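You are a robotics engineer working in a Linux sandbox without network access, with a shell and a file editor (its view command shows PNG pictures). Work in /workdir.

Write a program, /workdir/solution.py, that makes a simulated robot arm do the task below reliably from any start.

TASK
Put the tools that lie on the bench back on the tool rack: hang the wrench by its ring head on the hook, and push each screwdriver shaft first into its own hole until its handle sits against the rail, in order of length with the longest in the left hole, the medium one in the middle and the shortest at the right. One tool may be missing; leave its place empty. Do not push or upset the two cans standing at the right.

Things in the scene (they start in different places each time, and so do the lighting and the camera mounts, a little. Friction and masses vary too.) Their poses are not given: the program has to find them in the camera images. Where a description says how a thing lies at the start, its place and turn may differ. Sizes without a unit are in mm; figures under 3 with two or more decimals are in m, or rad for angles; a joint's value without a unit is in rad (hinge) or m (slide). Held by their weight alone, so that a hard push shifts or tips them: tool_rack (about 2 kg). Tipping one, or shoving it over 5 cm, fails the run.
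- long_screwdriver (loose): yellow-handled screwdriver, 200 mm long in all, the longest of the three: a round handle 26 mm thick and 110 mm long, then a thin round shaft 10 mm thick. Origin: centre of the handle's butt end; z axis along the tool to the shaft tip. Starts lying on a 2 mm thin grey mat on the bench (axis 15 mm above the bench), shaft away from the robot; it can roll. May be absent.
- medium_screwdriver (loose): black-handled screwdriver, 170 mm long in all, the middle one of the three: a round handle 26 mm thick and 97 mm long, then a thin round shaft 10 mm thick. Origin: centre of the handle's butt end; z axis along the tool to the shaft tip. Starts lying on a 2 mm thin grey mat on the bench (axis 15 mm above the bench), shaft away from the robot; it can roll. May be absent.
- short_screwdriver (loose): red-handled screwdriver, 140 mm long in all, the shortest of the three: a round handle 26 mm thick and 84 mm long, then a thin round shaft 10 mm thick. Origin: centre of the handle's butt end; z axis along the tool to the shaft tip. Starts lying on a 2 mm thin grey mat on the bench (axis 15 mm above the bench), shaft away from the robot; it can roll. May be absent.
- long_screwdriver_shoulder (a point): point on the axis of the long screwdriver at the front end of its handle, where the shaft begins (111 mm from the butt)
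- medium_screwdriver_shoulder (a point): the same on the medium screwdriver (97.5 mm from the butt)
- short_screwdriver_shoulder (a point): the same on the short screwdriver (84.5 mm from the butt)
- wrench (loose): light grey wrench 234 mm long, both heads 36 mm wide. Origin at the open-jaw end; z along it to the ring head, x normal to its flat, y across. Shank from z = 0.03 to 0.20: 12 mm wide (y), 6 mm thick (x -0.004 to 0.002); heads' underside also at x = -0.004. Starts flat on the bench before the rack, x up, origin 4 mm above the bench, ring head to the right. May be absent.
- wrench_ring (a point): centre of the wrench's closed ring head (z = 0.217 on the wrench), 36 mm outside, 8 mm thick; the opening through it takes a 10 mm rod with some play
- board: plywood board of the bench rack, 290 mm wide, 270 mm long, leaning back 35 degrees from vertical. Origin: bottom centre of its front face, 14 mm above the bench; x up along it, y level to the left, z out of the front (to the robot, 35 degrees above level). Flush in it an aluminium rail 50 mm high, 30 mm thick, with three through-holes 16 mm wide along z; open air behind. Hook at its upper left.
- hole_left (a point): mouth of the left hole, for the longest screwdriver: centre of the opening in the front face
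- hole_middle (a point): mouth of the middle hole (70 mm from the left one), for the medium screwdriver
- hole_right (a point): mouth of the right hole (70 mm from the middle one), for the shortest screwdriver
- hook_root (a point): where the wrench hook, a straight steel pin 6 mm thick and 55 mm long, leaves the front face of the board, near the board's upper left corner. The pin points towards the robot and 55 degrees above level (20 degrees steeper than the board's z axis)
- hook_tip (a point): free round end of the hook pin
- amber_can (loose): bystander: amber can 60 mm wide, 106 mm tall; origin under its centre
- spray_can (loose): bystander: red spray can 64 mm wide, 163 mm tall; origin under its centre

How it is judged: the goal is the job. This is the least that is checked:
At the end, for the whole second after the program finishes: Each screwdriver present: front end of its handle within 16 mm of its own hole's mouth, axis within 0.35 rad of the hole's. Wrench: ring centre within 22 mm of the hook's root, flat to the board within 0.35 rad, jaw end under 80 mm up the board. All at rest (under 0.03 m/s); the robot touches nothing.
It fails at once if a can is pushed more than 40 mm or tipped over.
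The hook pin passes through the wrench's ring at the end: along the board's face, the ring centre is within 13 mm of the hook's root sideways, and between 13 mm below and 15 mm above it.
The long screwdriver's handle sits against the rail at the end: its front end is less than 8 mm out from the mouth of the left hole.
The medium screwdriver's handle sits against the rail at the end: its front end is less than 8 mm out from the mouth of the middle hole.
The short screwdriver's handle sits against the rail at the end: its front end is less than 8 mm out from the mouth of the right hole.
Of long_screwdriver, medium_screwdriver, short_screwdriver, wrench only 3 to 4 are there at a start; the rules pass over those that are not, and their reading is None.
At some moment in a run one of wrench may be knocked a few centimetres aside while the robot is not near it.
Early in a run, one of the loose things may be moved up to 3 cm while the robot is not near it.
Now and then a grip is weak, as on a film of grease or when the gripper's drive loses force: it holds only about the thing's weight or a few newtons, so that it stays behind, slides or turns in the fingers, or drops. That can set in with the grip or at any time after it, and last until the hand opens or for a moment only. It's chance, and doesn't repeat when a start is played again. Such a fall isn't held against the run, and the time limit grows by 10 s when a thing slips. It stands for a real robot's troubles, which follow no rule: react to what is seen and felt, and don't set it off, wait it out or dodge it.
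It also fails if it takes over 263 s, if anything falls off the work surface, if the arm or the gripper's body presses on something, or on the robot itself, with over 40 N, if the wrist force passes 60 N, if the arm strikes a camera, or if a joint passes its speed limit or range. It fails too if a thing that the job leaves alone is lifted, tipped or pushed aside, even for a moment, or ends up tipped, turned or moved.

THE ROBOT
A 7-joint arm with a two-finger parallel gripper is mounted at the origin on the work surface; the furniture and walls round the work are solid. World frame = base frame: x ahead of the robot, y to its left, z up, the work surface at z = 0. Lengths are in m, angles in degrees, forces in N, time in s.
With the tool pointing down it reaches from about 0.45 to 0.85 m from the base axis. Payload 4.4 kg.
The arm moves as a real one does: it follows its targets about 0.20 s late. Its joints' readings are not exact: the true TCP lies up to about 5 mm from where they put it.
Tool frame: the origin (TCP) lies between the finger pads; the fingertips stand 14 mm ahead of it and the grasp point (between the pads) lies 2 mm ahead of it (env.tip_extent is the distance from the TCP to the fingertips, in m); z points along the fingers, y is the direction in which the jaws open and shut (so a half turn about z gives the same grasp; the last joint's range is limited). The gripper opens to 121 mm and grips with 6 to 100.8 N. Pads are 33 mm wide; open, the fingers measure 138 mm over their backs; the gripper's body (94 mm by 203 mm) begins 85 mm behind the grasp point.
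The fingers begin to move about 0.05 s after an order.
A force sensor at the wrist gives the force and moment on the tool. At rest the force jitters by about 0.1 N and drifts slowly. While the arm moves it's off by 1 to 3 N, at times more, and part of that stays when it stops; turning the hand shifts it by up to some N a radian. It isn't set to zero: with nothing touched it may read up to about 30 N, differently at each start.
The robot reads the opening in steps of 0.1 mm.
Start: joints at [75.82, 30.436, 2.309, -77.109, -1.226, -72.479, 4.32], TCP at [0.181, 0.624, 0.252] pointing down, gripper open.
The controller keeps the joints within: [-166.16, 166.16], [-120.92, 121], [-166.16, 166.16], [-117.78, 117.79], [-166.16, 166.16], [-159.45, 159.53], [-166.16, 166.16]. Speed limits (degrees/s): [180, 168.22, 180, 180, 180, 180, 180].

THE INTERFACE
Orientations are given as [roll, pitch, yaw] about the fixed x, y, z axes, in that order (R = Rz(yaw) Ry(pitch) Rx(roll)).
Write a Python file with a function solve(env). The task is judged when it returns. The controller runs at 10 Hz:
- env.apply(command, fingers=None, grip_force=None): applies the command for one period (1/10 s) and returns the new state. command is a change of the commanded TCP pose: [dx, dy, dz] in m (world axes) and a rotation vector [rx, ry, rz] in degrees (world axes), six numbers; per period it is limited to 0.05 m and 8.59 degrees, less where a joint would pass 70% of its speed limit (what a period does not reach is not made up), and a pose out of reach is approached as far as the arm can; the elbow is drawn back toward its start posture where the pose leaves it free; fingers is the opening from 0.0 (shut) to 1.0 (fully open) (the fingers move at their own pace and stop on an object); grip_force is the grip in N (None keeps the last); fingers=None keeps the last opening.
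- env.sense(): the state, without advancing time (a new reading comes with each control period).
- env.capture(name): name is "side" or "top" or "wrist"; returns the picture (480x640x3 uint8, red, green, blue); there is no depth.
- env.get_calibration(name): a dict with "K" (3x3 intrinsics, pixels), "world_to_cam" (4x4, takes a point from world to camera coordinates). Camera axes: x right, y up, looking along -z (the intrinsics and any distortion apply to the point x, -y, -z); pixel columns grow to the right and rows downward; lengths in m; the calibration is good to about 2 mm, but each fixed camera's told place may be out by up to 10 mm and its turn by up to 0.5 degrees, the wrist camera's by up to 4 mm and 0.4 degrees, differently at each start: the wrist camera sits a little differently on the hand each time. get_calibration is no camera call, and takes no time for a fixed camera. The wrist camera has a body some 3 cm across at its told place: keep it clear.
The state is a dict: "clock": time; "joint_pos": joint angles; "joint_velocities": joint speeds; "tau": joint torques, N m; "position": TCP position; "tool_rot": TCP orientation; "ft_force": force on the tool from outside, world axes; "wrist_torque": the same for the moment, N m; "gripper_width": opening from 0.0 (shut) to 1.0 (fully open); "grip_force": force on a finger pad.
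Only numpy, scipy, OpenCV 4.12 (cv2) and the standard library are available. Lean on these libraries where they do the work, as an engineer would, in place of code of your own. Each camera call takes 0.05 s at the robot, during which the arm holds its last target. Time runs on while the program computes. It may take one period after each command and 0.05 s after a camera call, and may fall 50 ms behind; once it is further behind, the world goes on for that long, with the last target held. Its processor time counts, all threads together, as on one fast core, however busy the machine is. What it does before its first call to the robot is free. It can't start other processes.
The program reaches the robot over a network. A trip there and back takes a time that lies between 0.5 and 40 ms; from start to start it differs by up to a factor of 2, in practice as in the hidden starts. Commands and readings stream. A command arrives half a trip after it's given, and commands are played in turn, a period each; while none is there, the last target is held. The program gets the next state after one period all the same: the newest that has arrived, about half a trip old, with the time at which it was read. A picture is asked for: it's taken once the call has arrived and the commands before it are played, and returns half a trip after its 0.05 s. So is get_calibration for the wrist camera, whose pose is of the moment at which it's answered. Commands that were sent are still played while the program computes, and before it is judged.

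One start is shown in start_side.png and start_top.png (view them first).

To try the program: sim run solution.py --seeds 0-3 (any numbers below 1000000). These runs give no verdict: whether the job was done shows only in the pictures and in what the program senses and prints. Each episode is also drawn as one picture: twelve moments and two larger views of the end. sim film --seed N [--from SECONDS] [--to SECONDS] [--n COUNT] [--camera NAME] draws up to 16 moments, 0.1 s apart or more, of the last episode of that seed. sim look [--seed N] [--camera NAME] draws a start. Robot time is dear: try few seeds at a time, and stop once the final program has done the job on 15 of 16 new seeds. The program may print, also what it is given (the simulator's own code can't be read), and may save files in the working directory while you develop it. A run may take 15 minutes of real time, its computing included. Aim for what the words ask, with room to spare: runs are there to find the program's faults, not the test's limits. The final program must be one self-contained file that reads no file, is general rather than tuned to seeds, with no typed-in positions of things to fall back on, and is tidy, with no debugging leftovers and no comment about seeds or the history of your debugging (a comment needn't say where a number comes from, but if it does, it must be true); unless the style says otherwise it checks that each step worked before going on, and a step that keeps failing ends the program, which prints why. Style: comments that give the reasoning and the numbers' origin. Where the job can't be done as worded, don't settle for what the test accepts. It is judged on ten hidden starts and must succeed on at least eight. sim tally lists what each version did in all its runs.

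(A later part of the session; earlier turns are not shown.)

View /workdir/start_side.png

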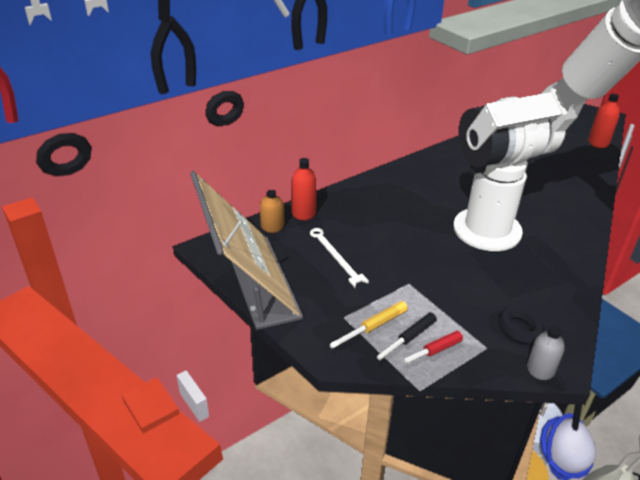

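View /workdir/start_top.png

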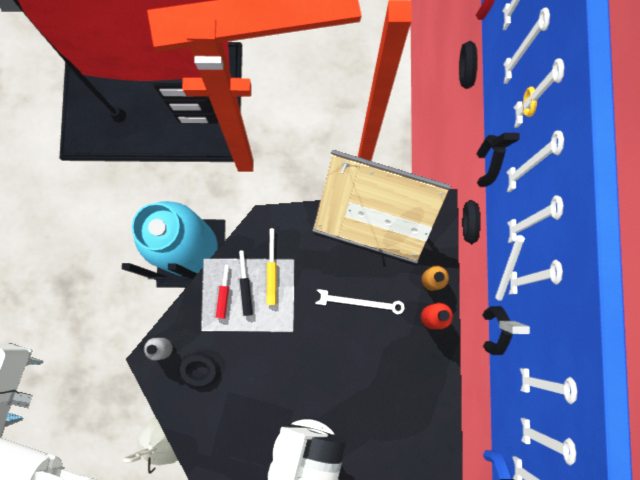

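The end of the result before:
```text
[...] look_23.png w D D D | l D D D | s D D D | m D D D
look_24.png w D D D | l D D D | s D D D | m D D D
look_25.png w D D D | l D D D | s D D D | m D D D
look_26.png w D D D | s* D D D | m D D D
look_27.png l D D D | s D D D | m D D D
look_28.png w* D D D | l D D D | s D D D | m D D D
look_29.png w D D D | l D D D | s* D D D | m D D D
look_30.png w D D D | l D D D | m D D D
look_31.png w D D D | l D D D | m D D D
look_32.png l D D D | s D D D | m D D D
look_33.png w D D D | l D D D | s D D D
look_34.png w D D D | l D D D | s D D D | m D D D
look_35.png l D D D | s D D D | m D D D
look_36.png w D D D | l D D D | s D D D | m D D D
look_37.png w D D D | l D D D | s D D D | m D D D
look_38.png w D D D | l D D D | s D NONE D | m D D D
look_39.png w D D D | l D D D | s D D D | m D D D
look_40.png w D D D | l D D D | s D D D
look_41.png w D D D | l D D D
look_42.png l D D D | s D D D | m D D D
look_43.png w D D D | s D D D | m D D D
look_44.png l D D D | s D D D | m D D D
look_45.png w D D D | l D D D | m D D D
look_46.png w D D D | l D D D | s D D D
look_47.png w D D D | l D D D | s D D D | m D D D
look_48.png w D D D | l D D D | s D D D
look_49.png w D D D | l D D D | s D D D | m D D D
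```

```bash
cd /workdir && cat > /tmp/e.py <<'EOF'
from ed import *
with Ed() as e:
    e.r("        for hand in hands:\n","        for needed, hand in product((0.015, LEAST_ROOM), hands):\n")
    e.r("scene.room(pose, 0.06, load) > 0.015","scene.room(pose, 0.06, load) > needed")
EOF
PYTHONPATH=dev python3 /tmp/e.py; python3 -m pyflakes solution.py; python3 dev/t10.py pics/look_38.png; md5sum solution.py
sim run solution.py --seeds 121,124,125,126 | tee /tmp/o.txt; python3 dev/ends.py $(grep -o '/workdir/pics/film.*png' /tmp/o.txt)
```

View /workdir/dev/m.png

```text
look_38.png w D D D | l D D D | s D D D | m D D D
cfa871eb336914b03aff19b51e67bc3d  solution.py
seed 121: ran (177.74 s, 3.32 s of it while the program computed)
  peaks (forces smoothed over 0.04 s; joint_speed as a share of its limit): {'wrist_N': 19.53, 'joint_speed': 0.58}
  printed:
    wrench, attempt 1: it slipped out of the grip
    wrench: seen in its place
    long screwdriver: seen in its place
    short screwdriver: seen in its place
    medium screwdriver: seen in its place
seed 124: ran (117.97 s, 2.9 s of it while the program computed)
  peaks (forces smoothed over 0.04 s; joint_speed as a share of its limit): {'wrist_N': 17.28, 'joint_speed': 0.55}
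  printed:
    wrench: not there
    long screwdriver: seen in its place
    short screwdriver: seen in its place
    medium screwdriver: seen in its place
seed 125: ran (139.42 s, 2.67 s of it while the program computed)
  peaks (forces smoothed over 0.04 s; joint_speed as a share of its limit): {'wrist_N': 15.15, 'joint_speed': 0.55}
  printed:
    wrench: not there
    long screwdriver: seen in its place
    short screwdriver: seen in its place
    medium screwdriver: seen in its place
seed 126: ran (185.61 s, 3.72 s of it while the program computed)
  peaks (forces smoothed over 0.04 s; joint_speed as a share of its limit): {'wrist_N': 20.86, 'joint_speed': 0.59}
  printed:
    long screwdriver: the grip is weak; gripping again
    wrench: seen in its place
    long screwdriver: seen in its place
    short screwdriver: seen in its place
    medium screwdriver: seen in its place
seed 121 drawn, picture: /workdir/pics/film_60_121.png
seed 124 drawn, picture: /workdir/pics/film_60_124.png
seed 125 drawn, picture: /workdir/pics/film_60_125.png
seed 126 drawn, picture: /workdir/pics/film_60_126.png
4 run
```

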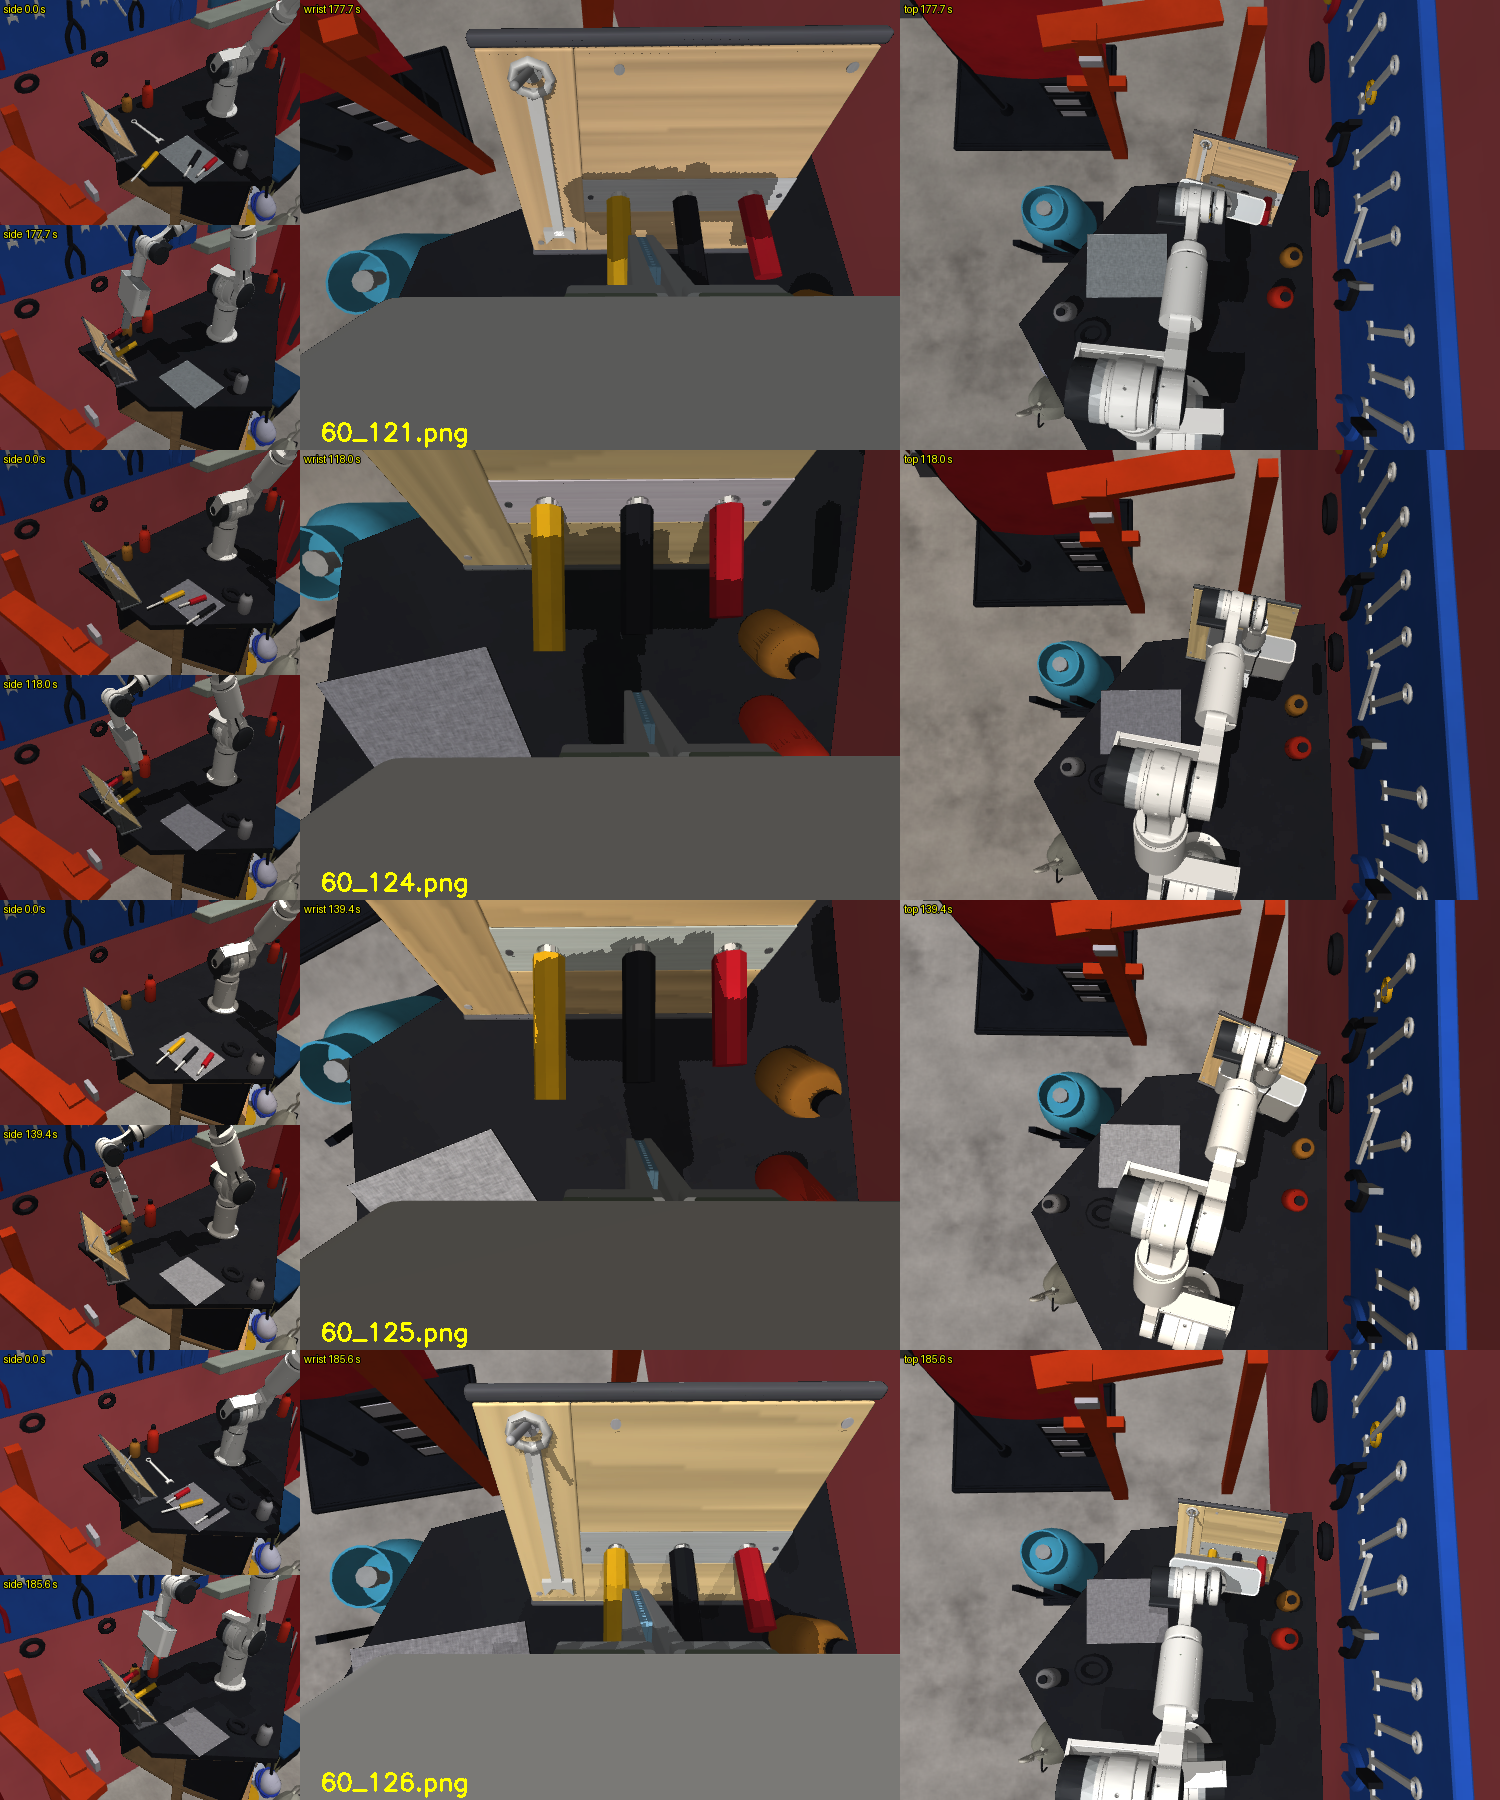

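```bash
cd /workdir && sim run solution.py --seeds 127-130 | tee /tmp/o.txt; python3 dev/ends.py $(grep -o '/workdir/pics/film.*png' /tmp/o.txt)
```

View /workdir/dev/m.png

```text
seed 127: ran (104.92 s, 2.37 s of it while the program computed)
  peaks (forces smoothed over 0.04 s; joint_speed as a share of its limit): {'wrist_N': 17.34, 'joint_speed': 0.44}
  printed:
    wrench: seen in its place
    long screwdriver: seen in its place
    short screwdriver: not there
    medium screwdriver: seen in its place
seed 128: ran (186.23 s, 3.73 s of it while the program computed)
  peaks (forces smoothed over 0.04 s; joint_speed as a share of its limit): {'wrist_N': 10.6, 'joint_speed': 0.58}
  printed:
    wrench: seen in its place
    long screwdriver: seen in its place
    short screwdriver: NOT put away, lost from sight
    medium screwdriver: seen in its place
seed 129: ran (121.22 s, 2.77 s of it while the program computed)
  peaks (forces smoothed over 0.04 s; joint_speed as a share of its limit): {'wrist_N': 14.61, 'joint_speed': 0.56}
  printed:
    wrench: the grip is weak; gripping again
    wrench: seen in its place
    long screwdriver: seen in its place
    short screwdriver: not there
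    medium screwdriver: seen in its place
seed 130: ran (158.02 s, 3.42 s of it while the program computed)
  peaks (forces smoothed over 0.04 s; joint_speed as a share of its limit): {'wrist_N': 26.77, 'joint_speed': 0.58}
  printed:
    wrench: seen in its place
    long screwdriver: seen in its place
    short screwdriver: seen in its place
    medium screwdriver: not there
seed 127 drawn, picture: /workdir/pics/film_64_127.png
seed 128 drawn, picture: /workdir/pics/film_64_128.png
seed 129 drawn, picture: /workdir/pics/film_64_129.png
seed 130 drawn, picture: /workdir/pics/film_64_130.png
4 run
```

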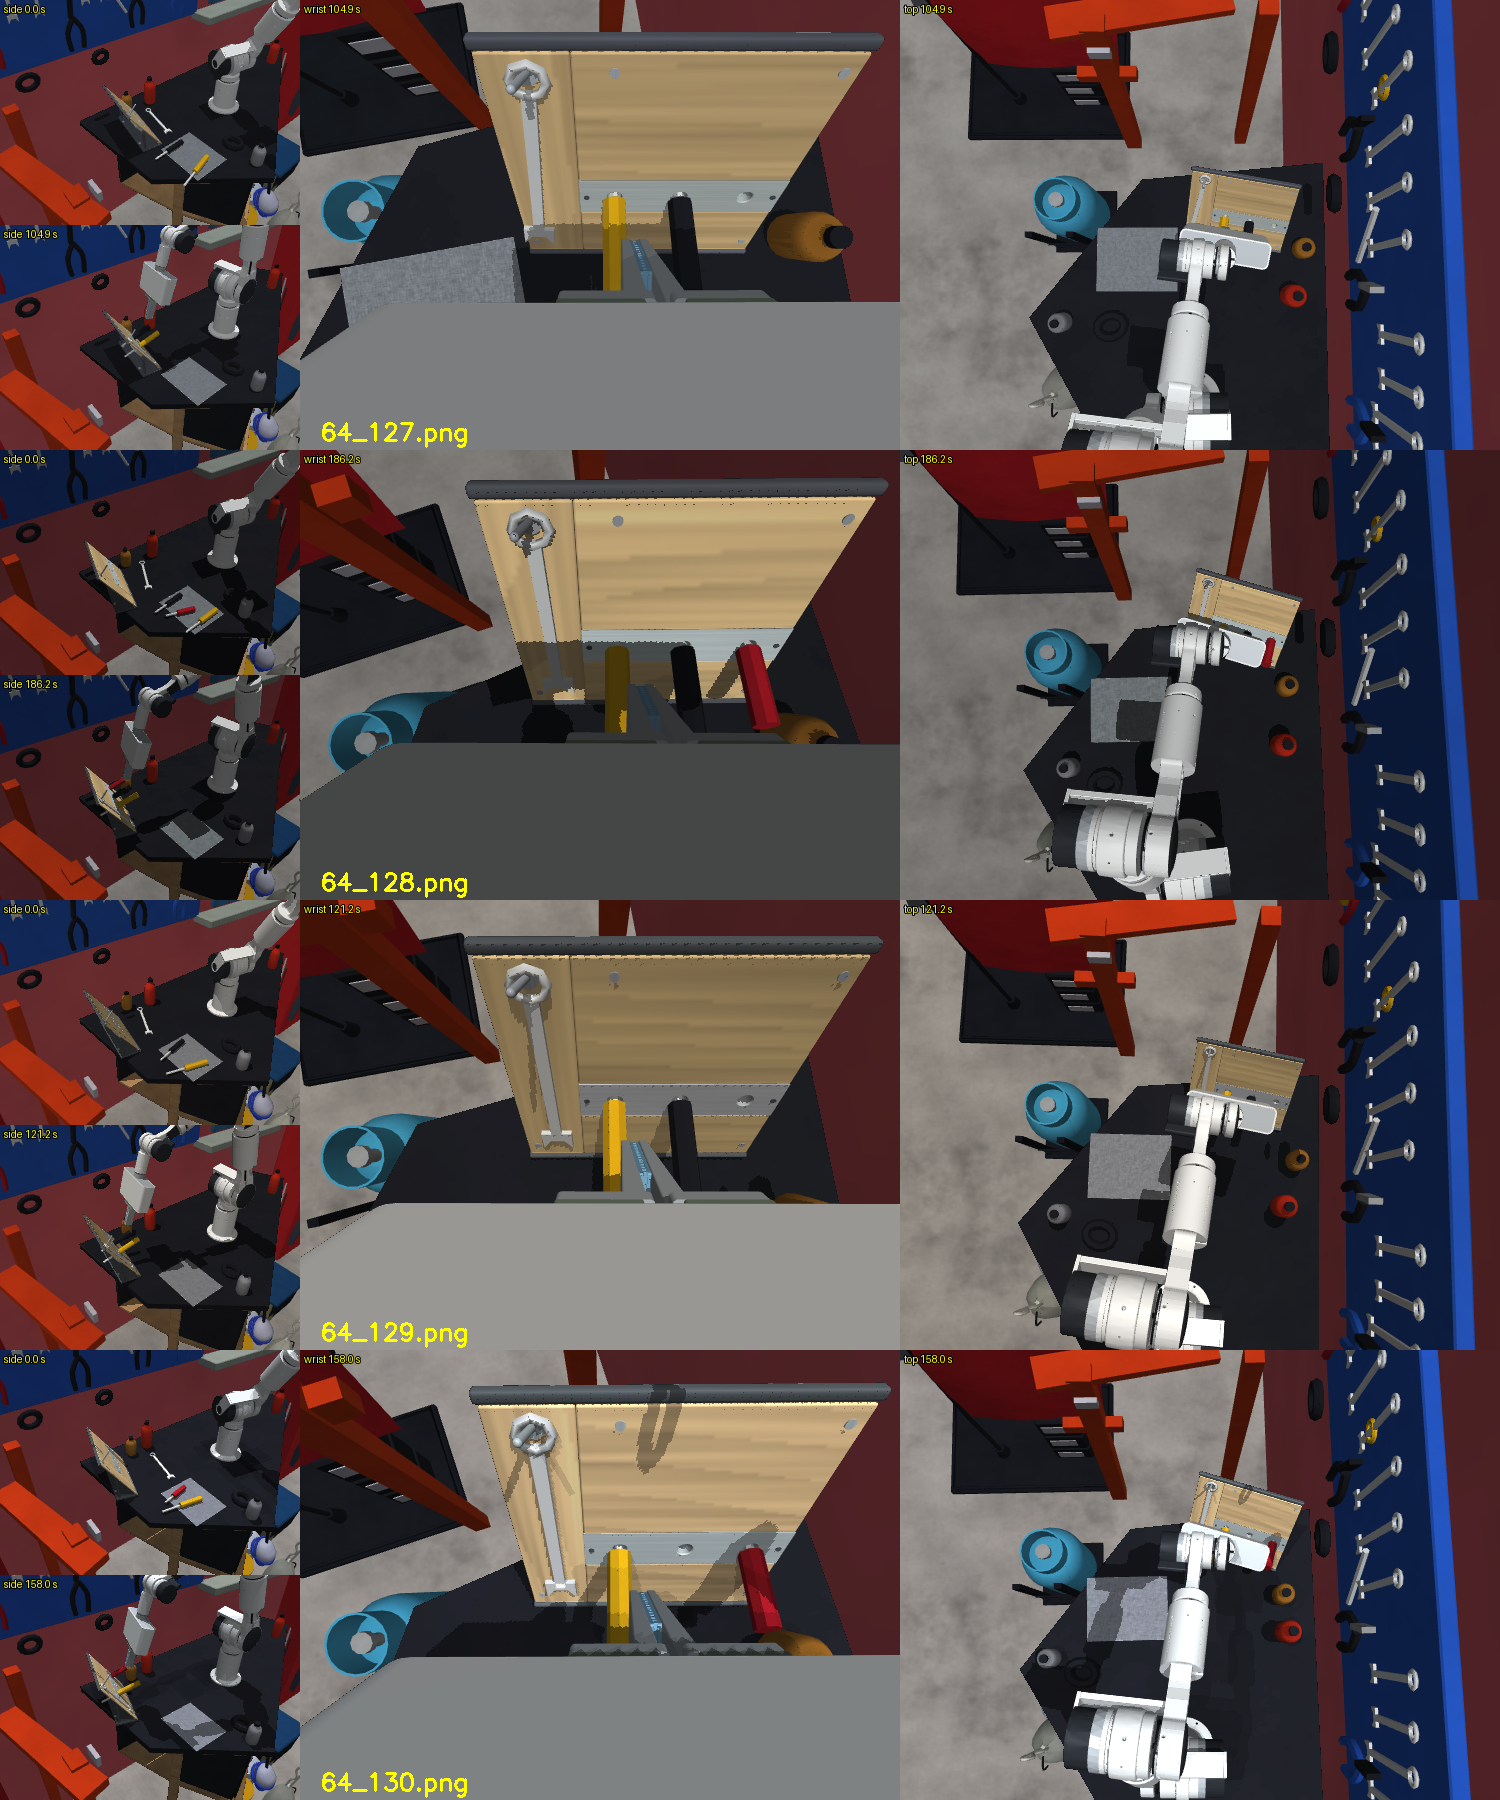

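```bash
cd /workdir && P=$(sim film --seed 128 --from 112 --to 182 --n 16 --camera wrist | grep -o '/workdir.*png'); cp $P dev/m2.png; sim run solution.py --seeds 131-134 | tee /tmp/o.txt; python3 dev/ends.py $(grep -o '/workdir/pics/film.*png' /tmp/o.txt)
```

View /workdir/dev/m2.png

View /workdir/dev/m.png

```text
seed 131: ran (173.68 s, 3.27 s of it while the program computed)
  peaks (forces smoothed over 0.04 s; joint_speed as a share of its limit): {'wrist_N': 14.18, 'joint_speed': 0.6}
  printed:
    medium screwdriver, attempt 1: the tip does not find the hole
    wrench: seen in its place
    long screwdriver: not there
    short screwdriver: seen in its place
    medium screwdriver: seen in its place
seed 132: ran (155.62 s, 3.39 s of it while the program computed)
  peaks (forces smoothed over 0.04 s; joint_speed as a share of its limit): {'wrist_N': 13.96, 'joint_speed': 0.56}
  printed:
    long screwdriver: the grip is weak; gripping again
    wrench: seen in its place
    long screwdriver: seen in its place
    short screwdriver: seen in its place
    medium screwdriver: seen in its place
seed 133: ran (140.05 s, 2.46 s of it while the program computed)
  peaks (forces smoothed over 0.04 s; joint_speed as a share of its limit): {'wrist_N': 14.33, 'joint_speed': 0.54}
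  printed:
    wrench: not there
    long screwdriver: seen in its place
    short screwdriver: seen in its place
    medium screwdriver: seen in its place
seed 134: ran (121.03 s, 2.46 s of it while the program computed)
  peaks (forces smoothed over 0.04 s; joint_speed as a share of its limit): {'wrist_N': 11.52, 'joint_speed': 0.58}
  printed:
    short screwdriver: the grip is weak; gripping again
    wrench: seen in its place
    long screwdriver: seen in its place
    short screwdriver: seen in its place
    medium screwdriver: not there
seed 131 drawn, picture: /workdir/pics/film_68_131.png
seed 132 drawn, picture: /workdir/pics/film_68_132.png
seed 133 drawn, picture: /workdir/pics/film_68_133.png
seed 134 drawn, picture: /workdir/pics/film_68_134.png
4 run
```

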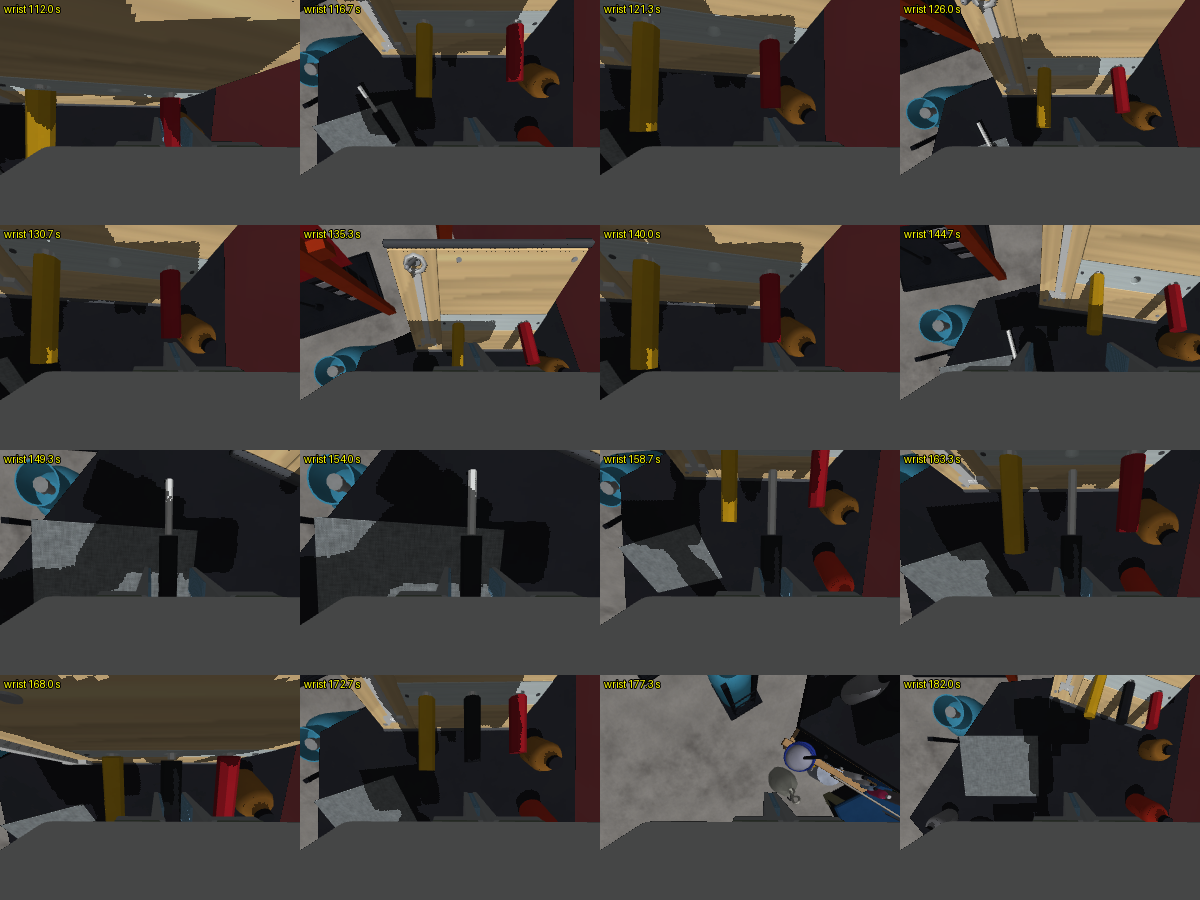

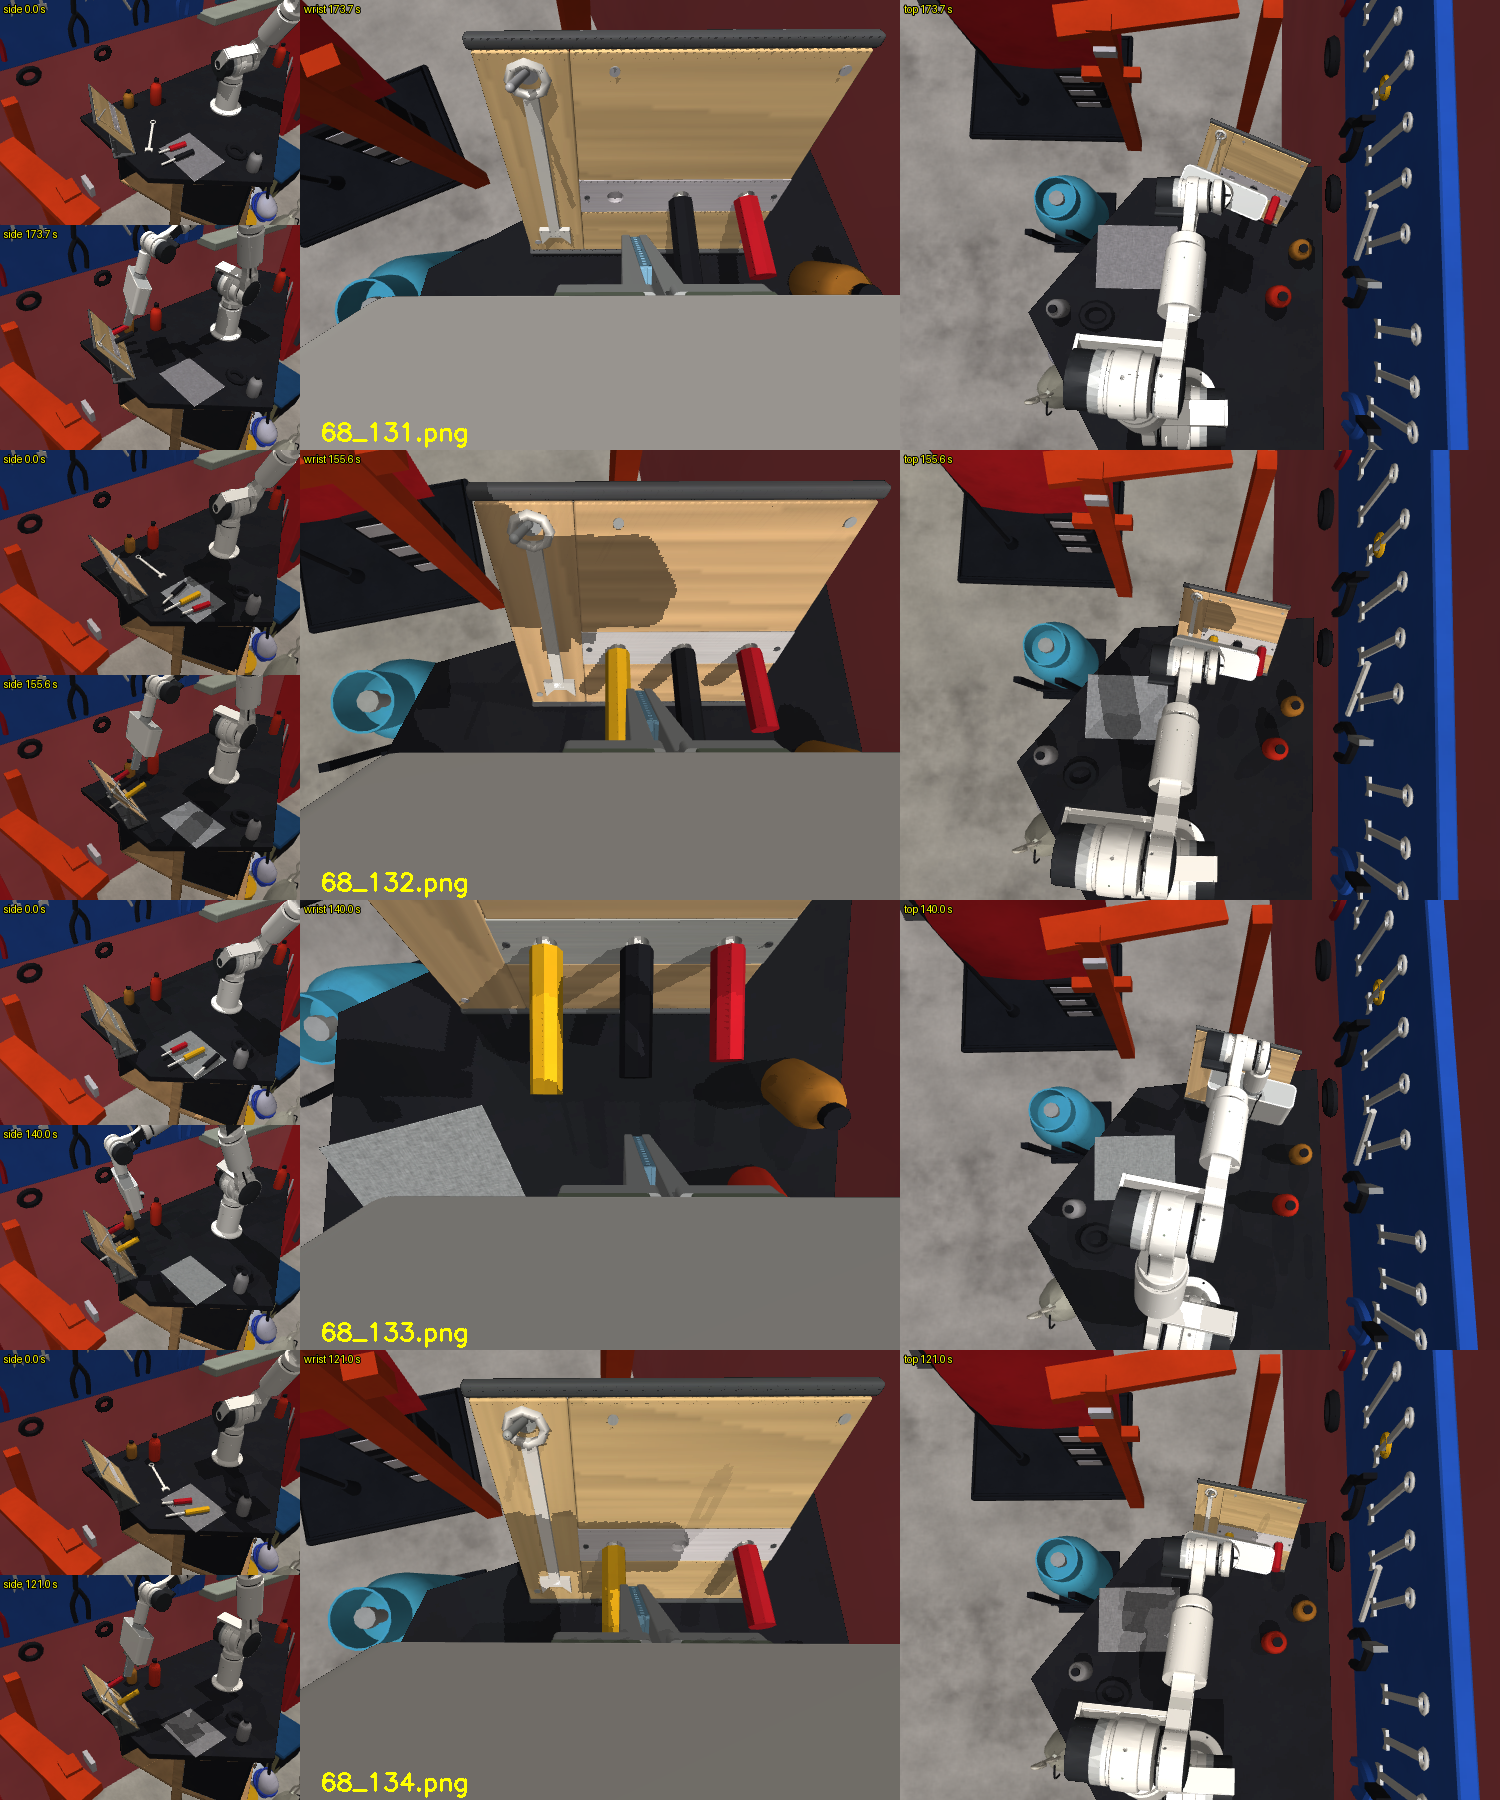

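```bash
cd /workdir && P=$(sim film --seed 128 --from 172.7 --to 172.8 --n 1 --camera wrist | grep -o '/workdir.*png'); cp $P dev/m3.png; sim run solution.py --seeds 135-139 | tee /tmp/o.txt; F=($(grep -o '/workdir/pics/film.*png' /tmp/o.txt)); python3 dev/ends.py ${F[@]:3}; cp dev/m.png dev/m2.png; python3 dev/ends.py ${F[@]:0:3}; sim tally | tail -3; md5sum solution.py
python3 - <<'EOF'
import cv2,numpy as np
r=[cv2.resize(cv2.imread(f'/workdir/pics/{f}.png')[675+170:675+290,280:500],None,fx=3,fy=3,interpolation=cv2.INTER_CUBIC) for f in('film_64_128','film_68_132')]
cv2.imwrite('/workdir/dev/m4.png',np.hstack(r))
EOF
```

View /workdir/dev/m.png

View /workdir/dev/m2.png

View /workdir/dev/m4.png

```text
seed 135: ran (151.38 s, 3.23 s of it while the program computed)
  peaks (forces smoothed over 0.04 s; joint_speed as a share of its limit): {'wrist_N': 11.69, 'joint_speed': 0.56}
  printed:
    wrench: seen in its place
    long screwdriver: seen in its place
    short screwdriver: seen in its place
    medium screwdriver: seen in its place
seed 136: ran (159.83 s, 3.52 s of it while the program computed)
  peaks (forces smoothed over 0.04 s; joint_speed as a share of its limit): {'wrist_N': 16.36, 'joint_speed': 0.63}
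  printed:
    wrench, attempt 2: it slipped out of the grip
    wrench: seen in its place
    long screwdriver: seen in its place
    short screwdriver: not there
    medium screwdriver: seen in its place
seed 137: ran (120.45 s, 3.0 s of it while the program computed)
  peaks (forces smoothed over 0.04 s; joint_speed as a share of its limit): {'wrist_N': 11.32, 'joint_speed': 0.58}
  printed:
    wrench: seen in its place
    long screwdriver: seen in its place
    short screwdriver: not there
    medium screwdriver: seen in its place
seed 138: ran (112.57 s, 3.0 s of it while the program computed)
  peaks (forces smoothed over 0.04 s; joint_speed as a share of its limit): {'wrist_N': 14.35, 'joint_speed': 0.56}
  printed:
    wrench: seen in its place
    long screwdriver: not there
    short screwdriver: seen in its place
    medium screwdriver: seen in its place
seed 139: ran (152.11 s, 2.93 s of it while the program computed)
  peaks (forces smoothed over 0.04 s; joint_speed as a share of its limit): {'wrist_N': 17.52, 'joint_speed': 0.59}
  printed:
    wrench: seen in its place
    long screwdriver: seen in its place
    short screwdriver: seen in its place
    medium screwdriver: seen in its place
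seed 135 drawn, picture: /workdir/pics/film_73_135.png
seed 136 drawn, picture: /workdir/pics/film_73_136.png
seed 137 drawn, picture: /workdir/pics/film_73_137.png
seed 138 drawn, picture: /workdir/pics/film_73_138.png
seed 139 drawn, picture: /workdir/pics/film_73_139.png
5 run
version 20, solution.py: 1 runs, on seeds 121; peak wrist force 13 N, highest fall 9 mm, largest shift of a thing to be left alone 0 mm
version 21, dev/logged.py: 2 runs, on seeds 111,121; peak wrist force 18 N, highest fall 21 mm, largest shift of a thing to be left alone 0 mm
version 22, solution.py as it stands: 17 runs, on seeds 121,124-139; peak wrist force 27 N, highest fall 34 mm, largest shift of a thing to be left alone 0 mm
cfa871eb336914b03aff19b51e67bc3d  solution.py
```

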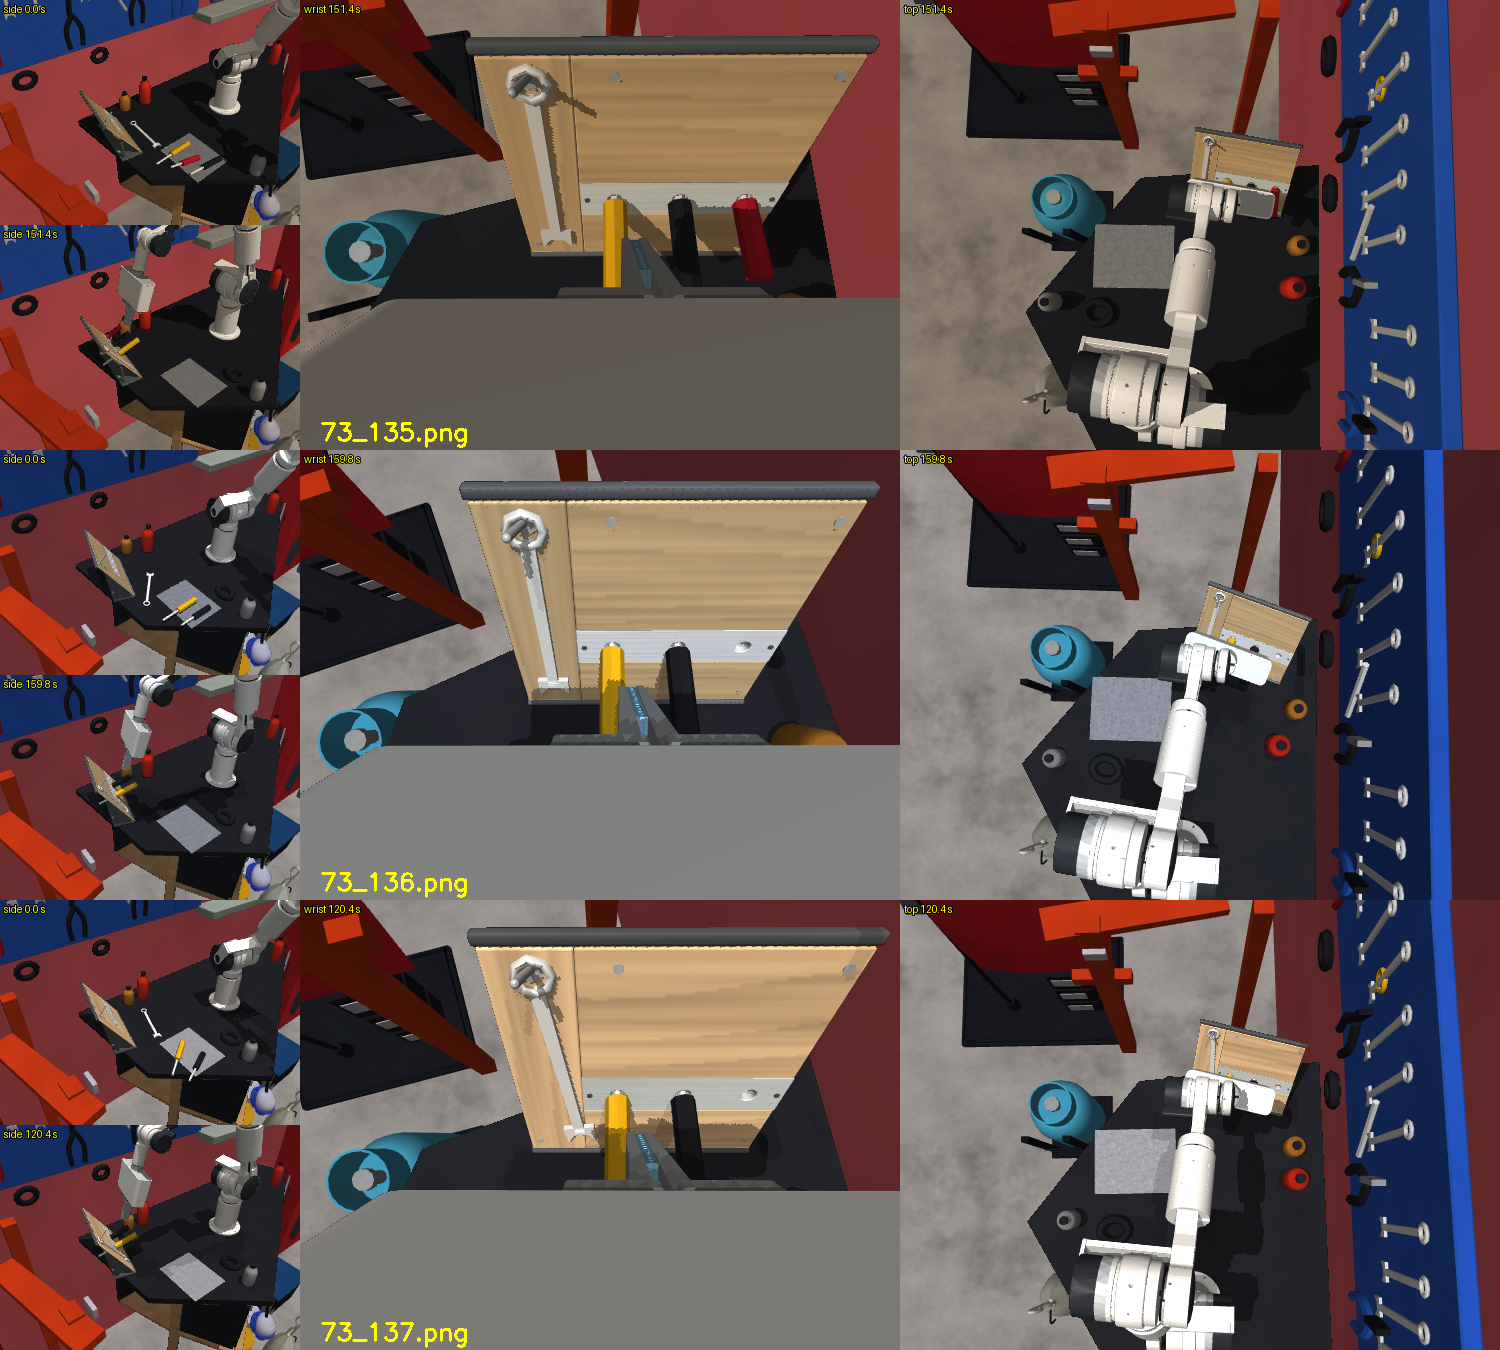

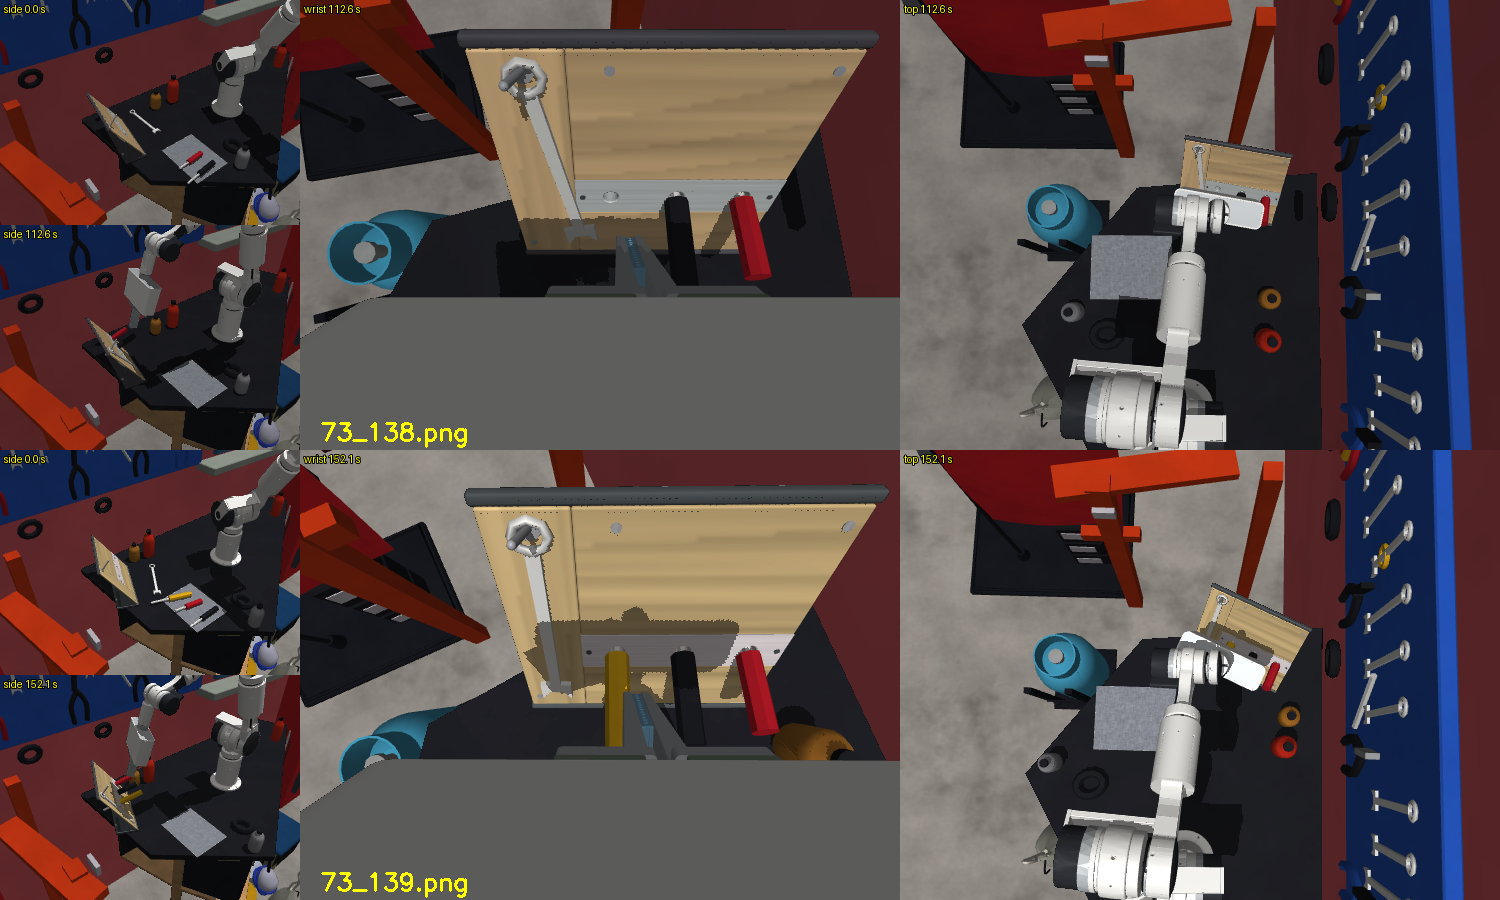

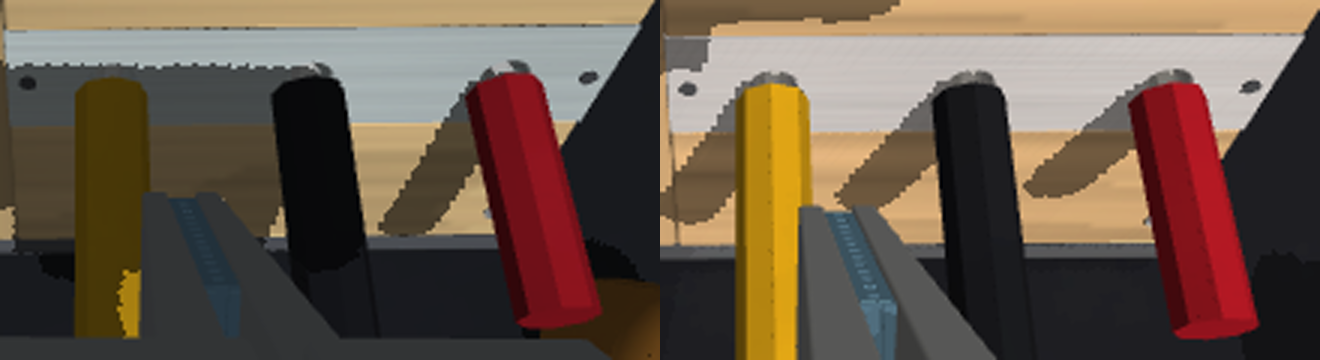

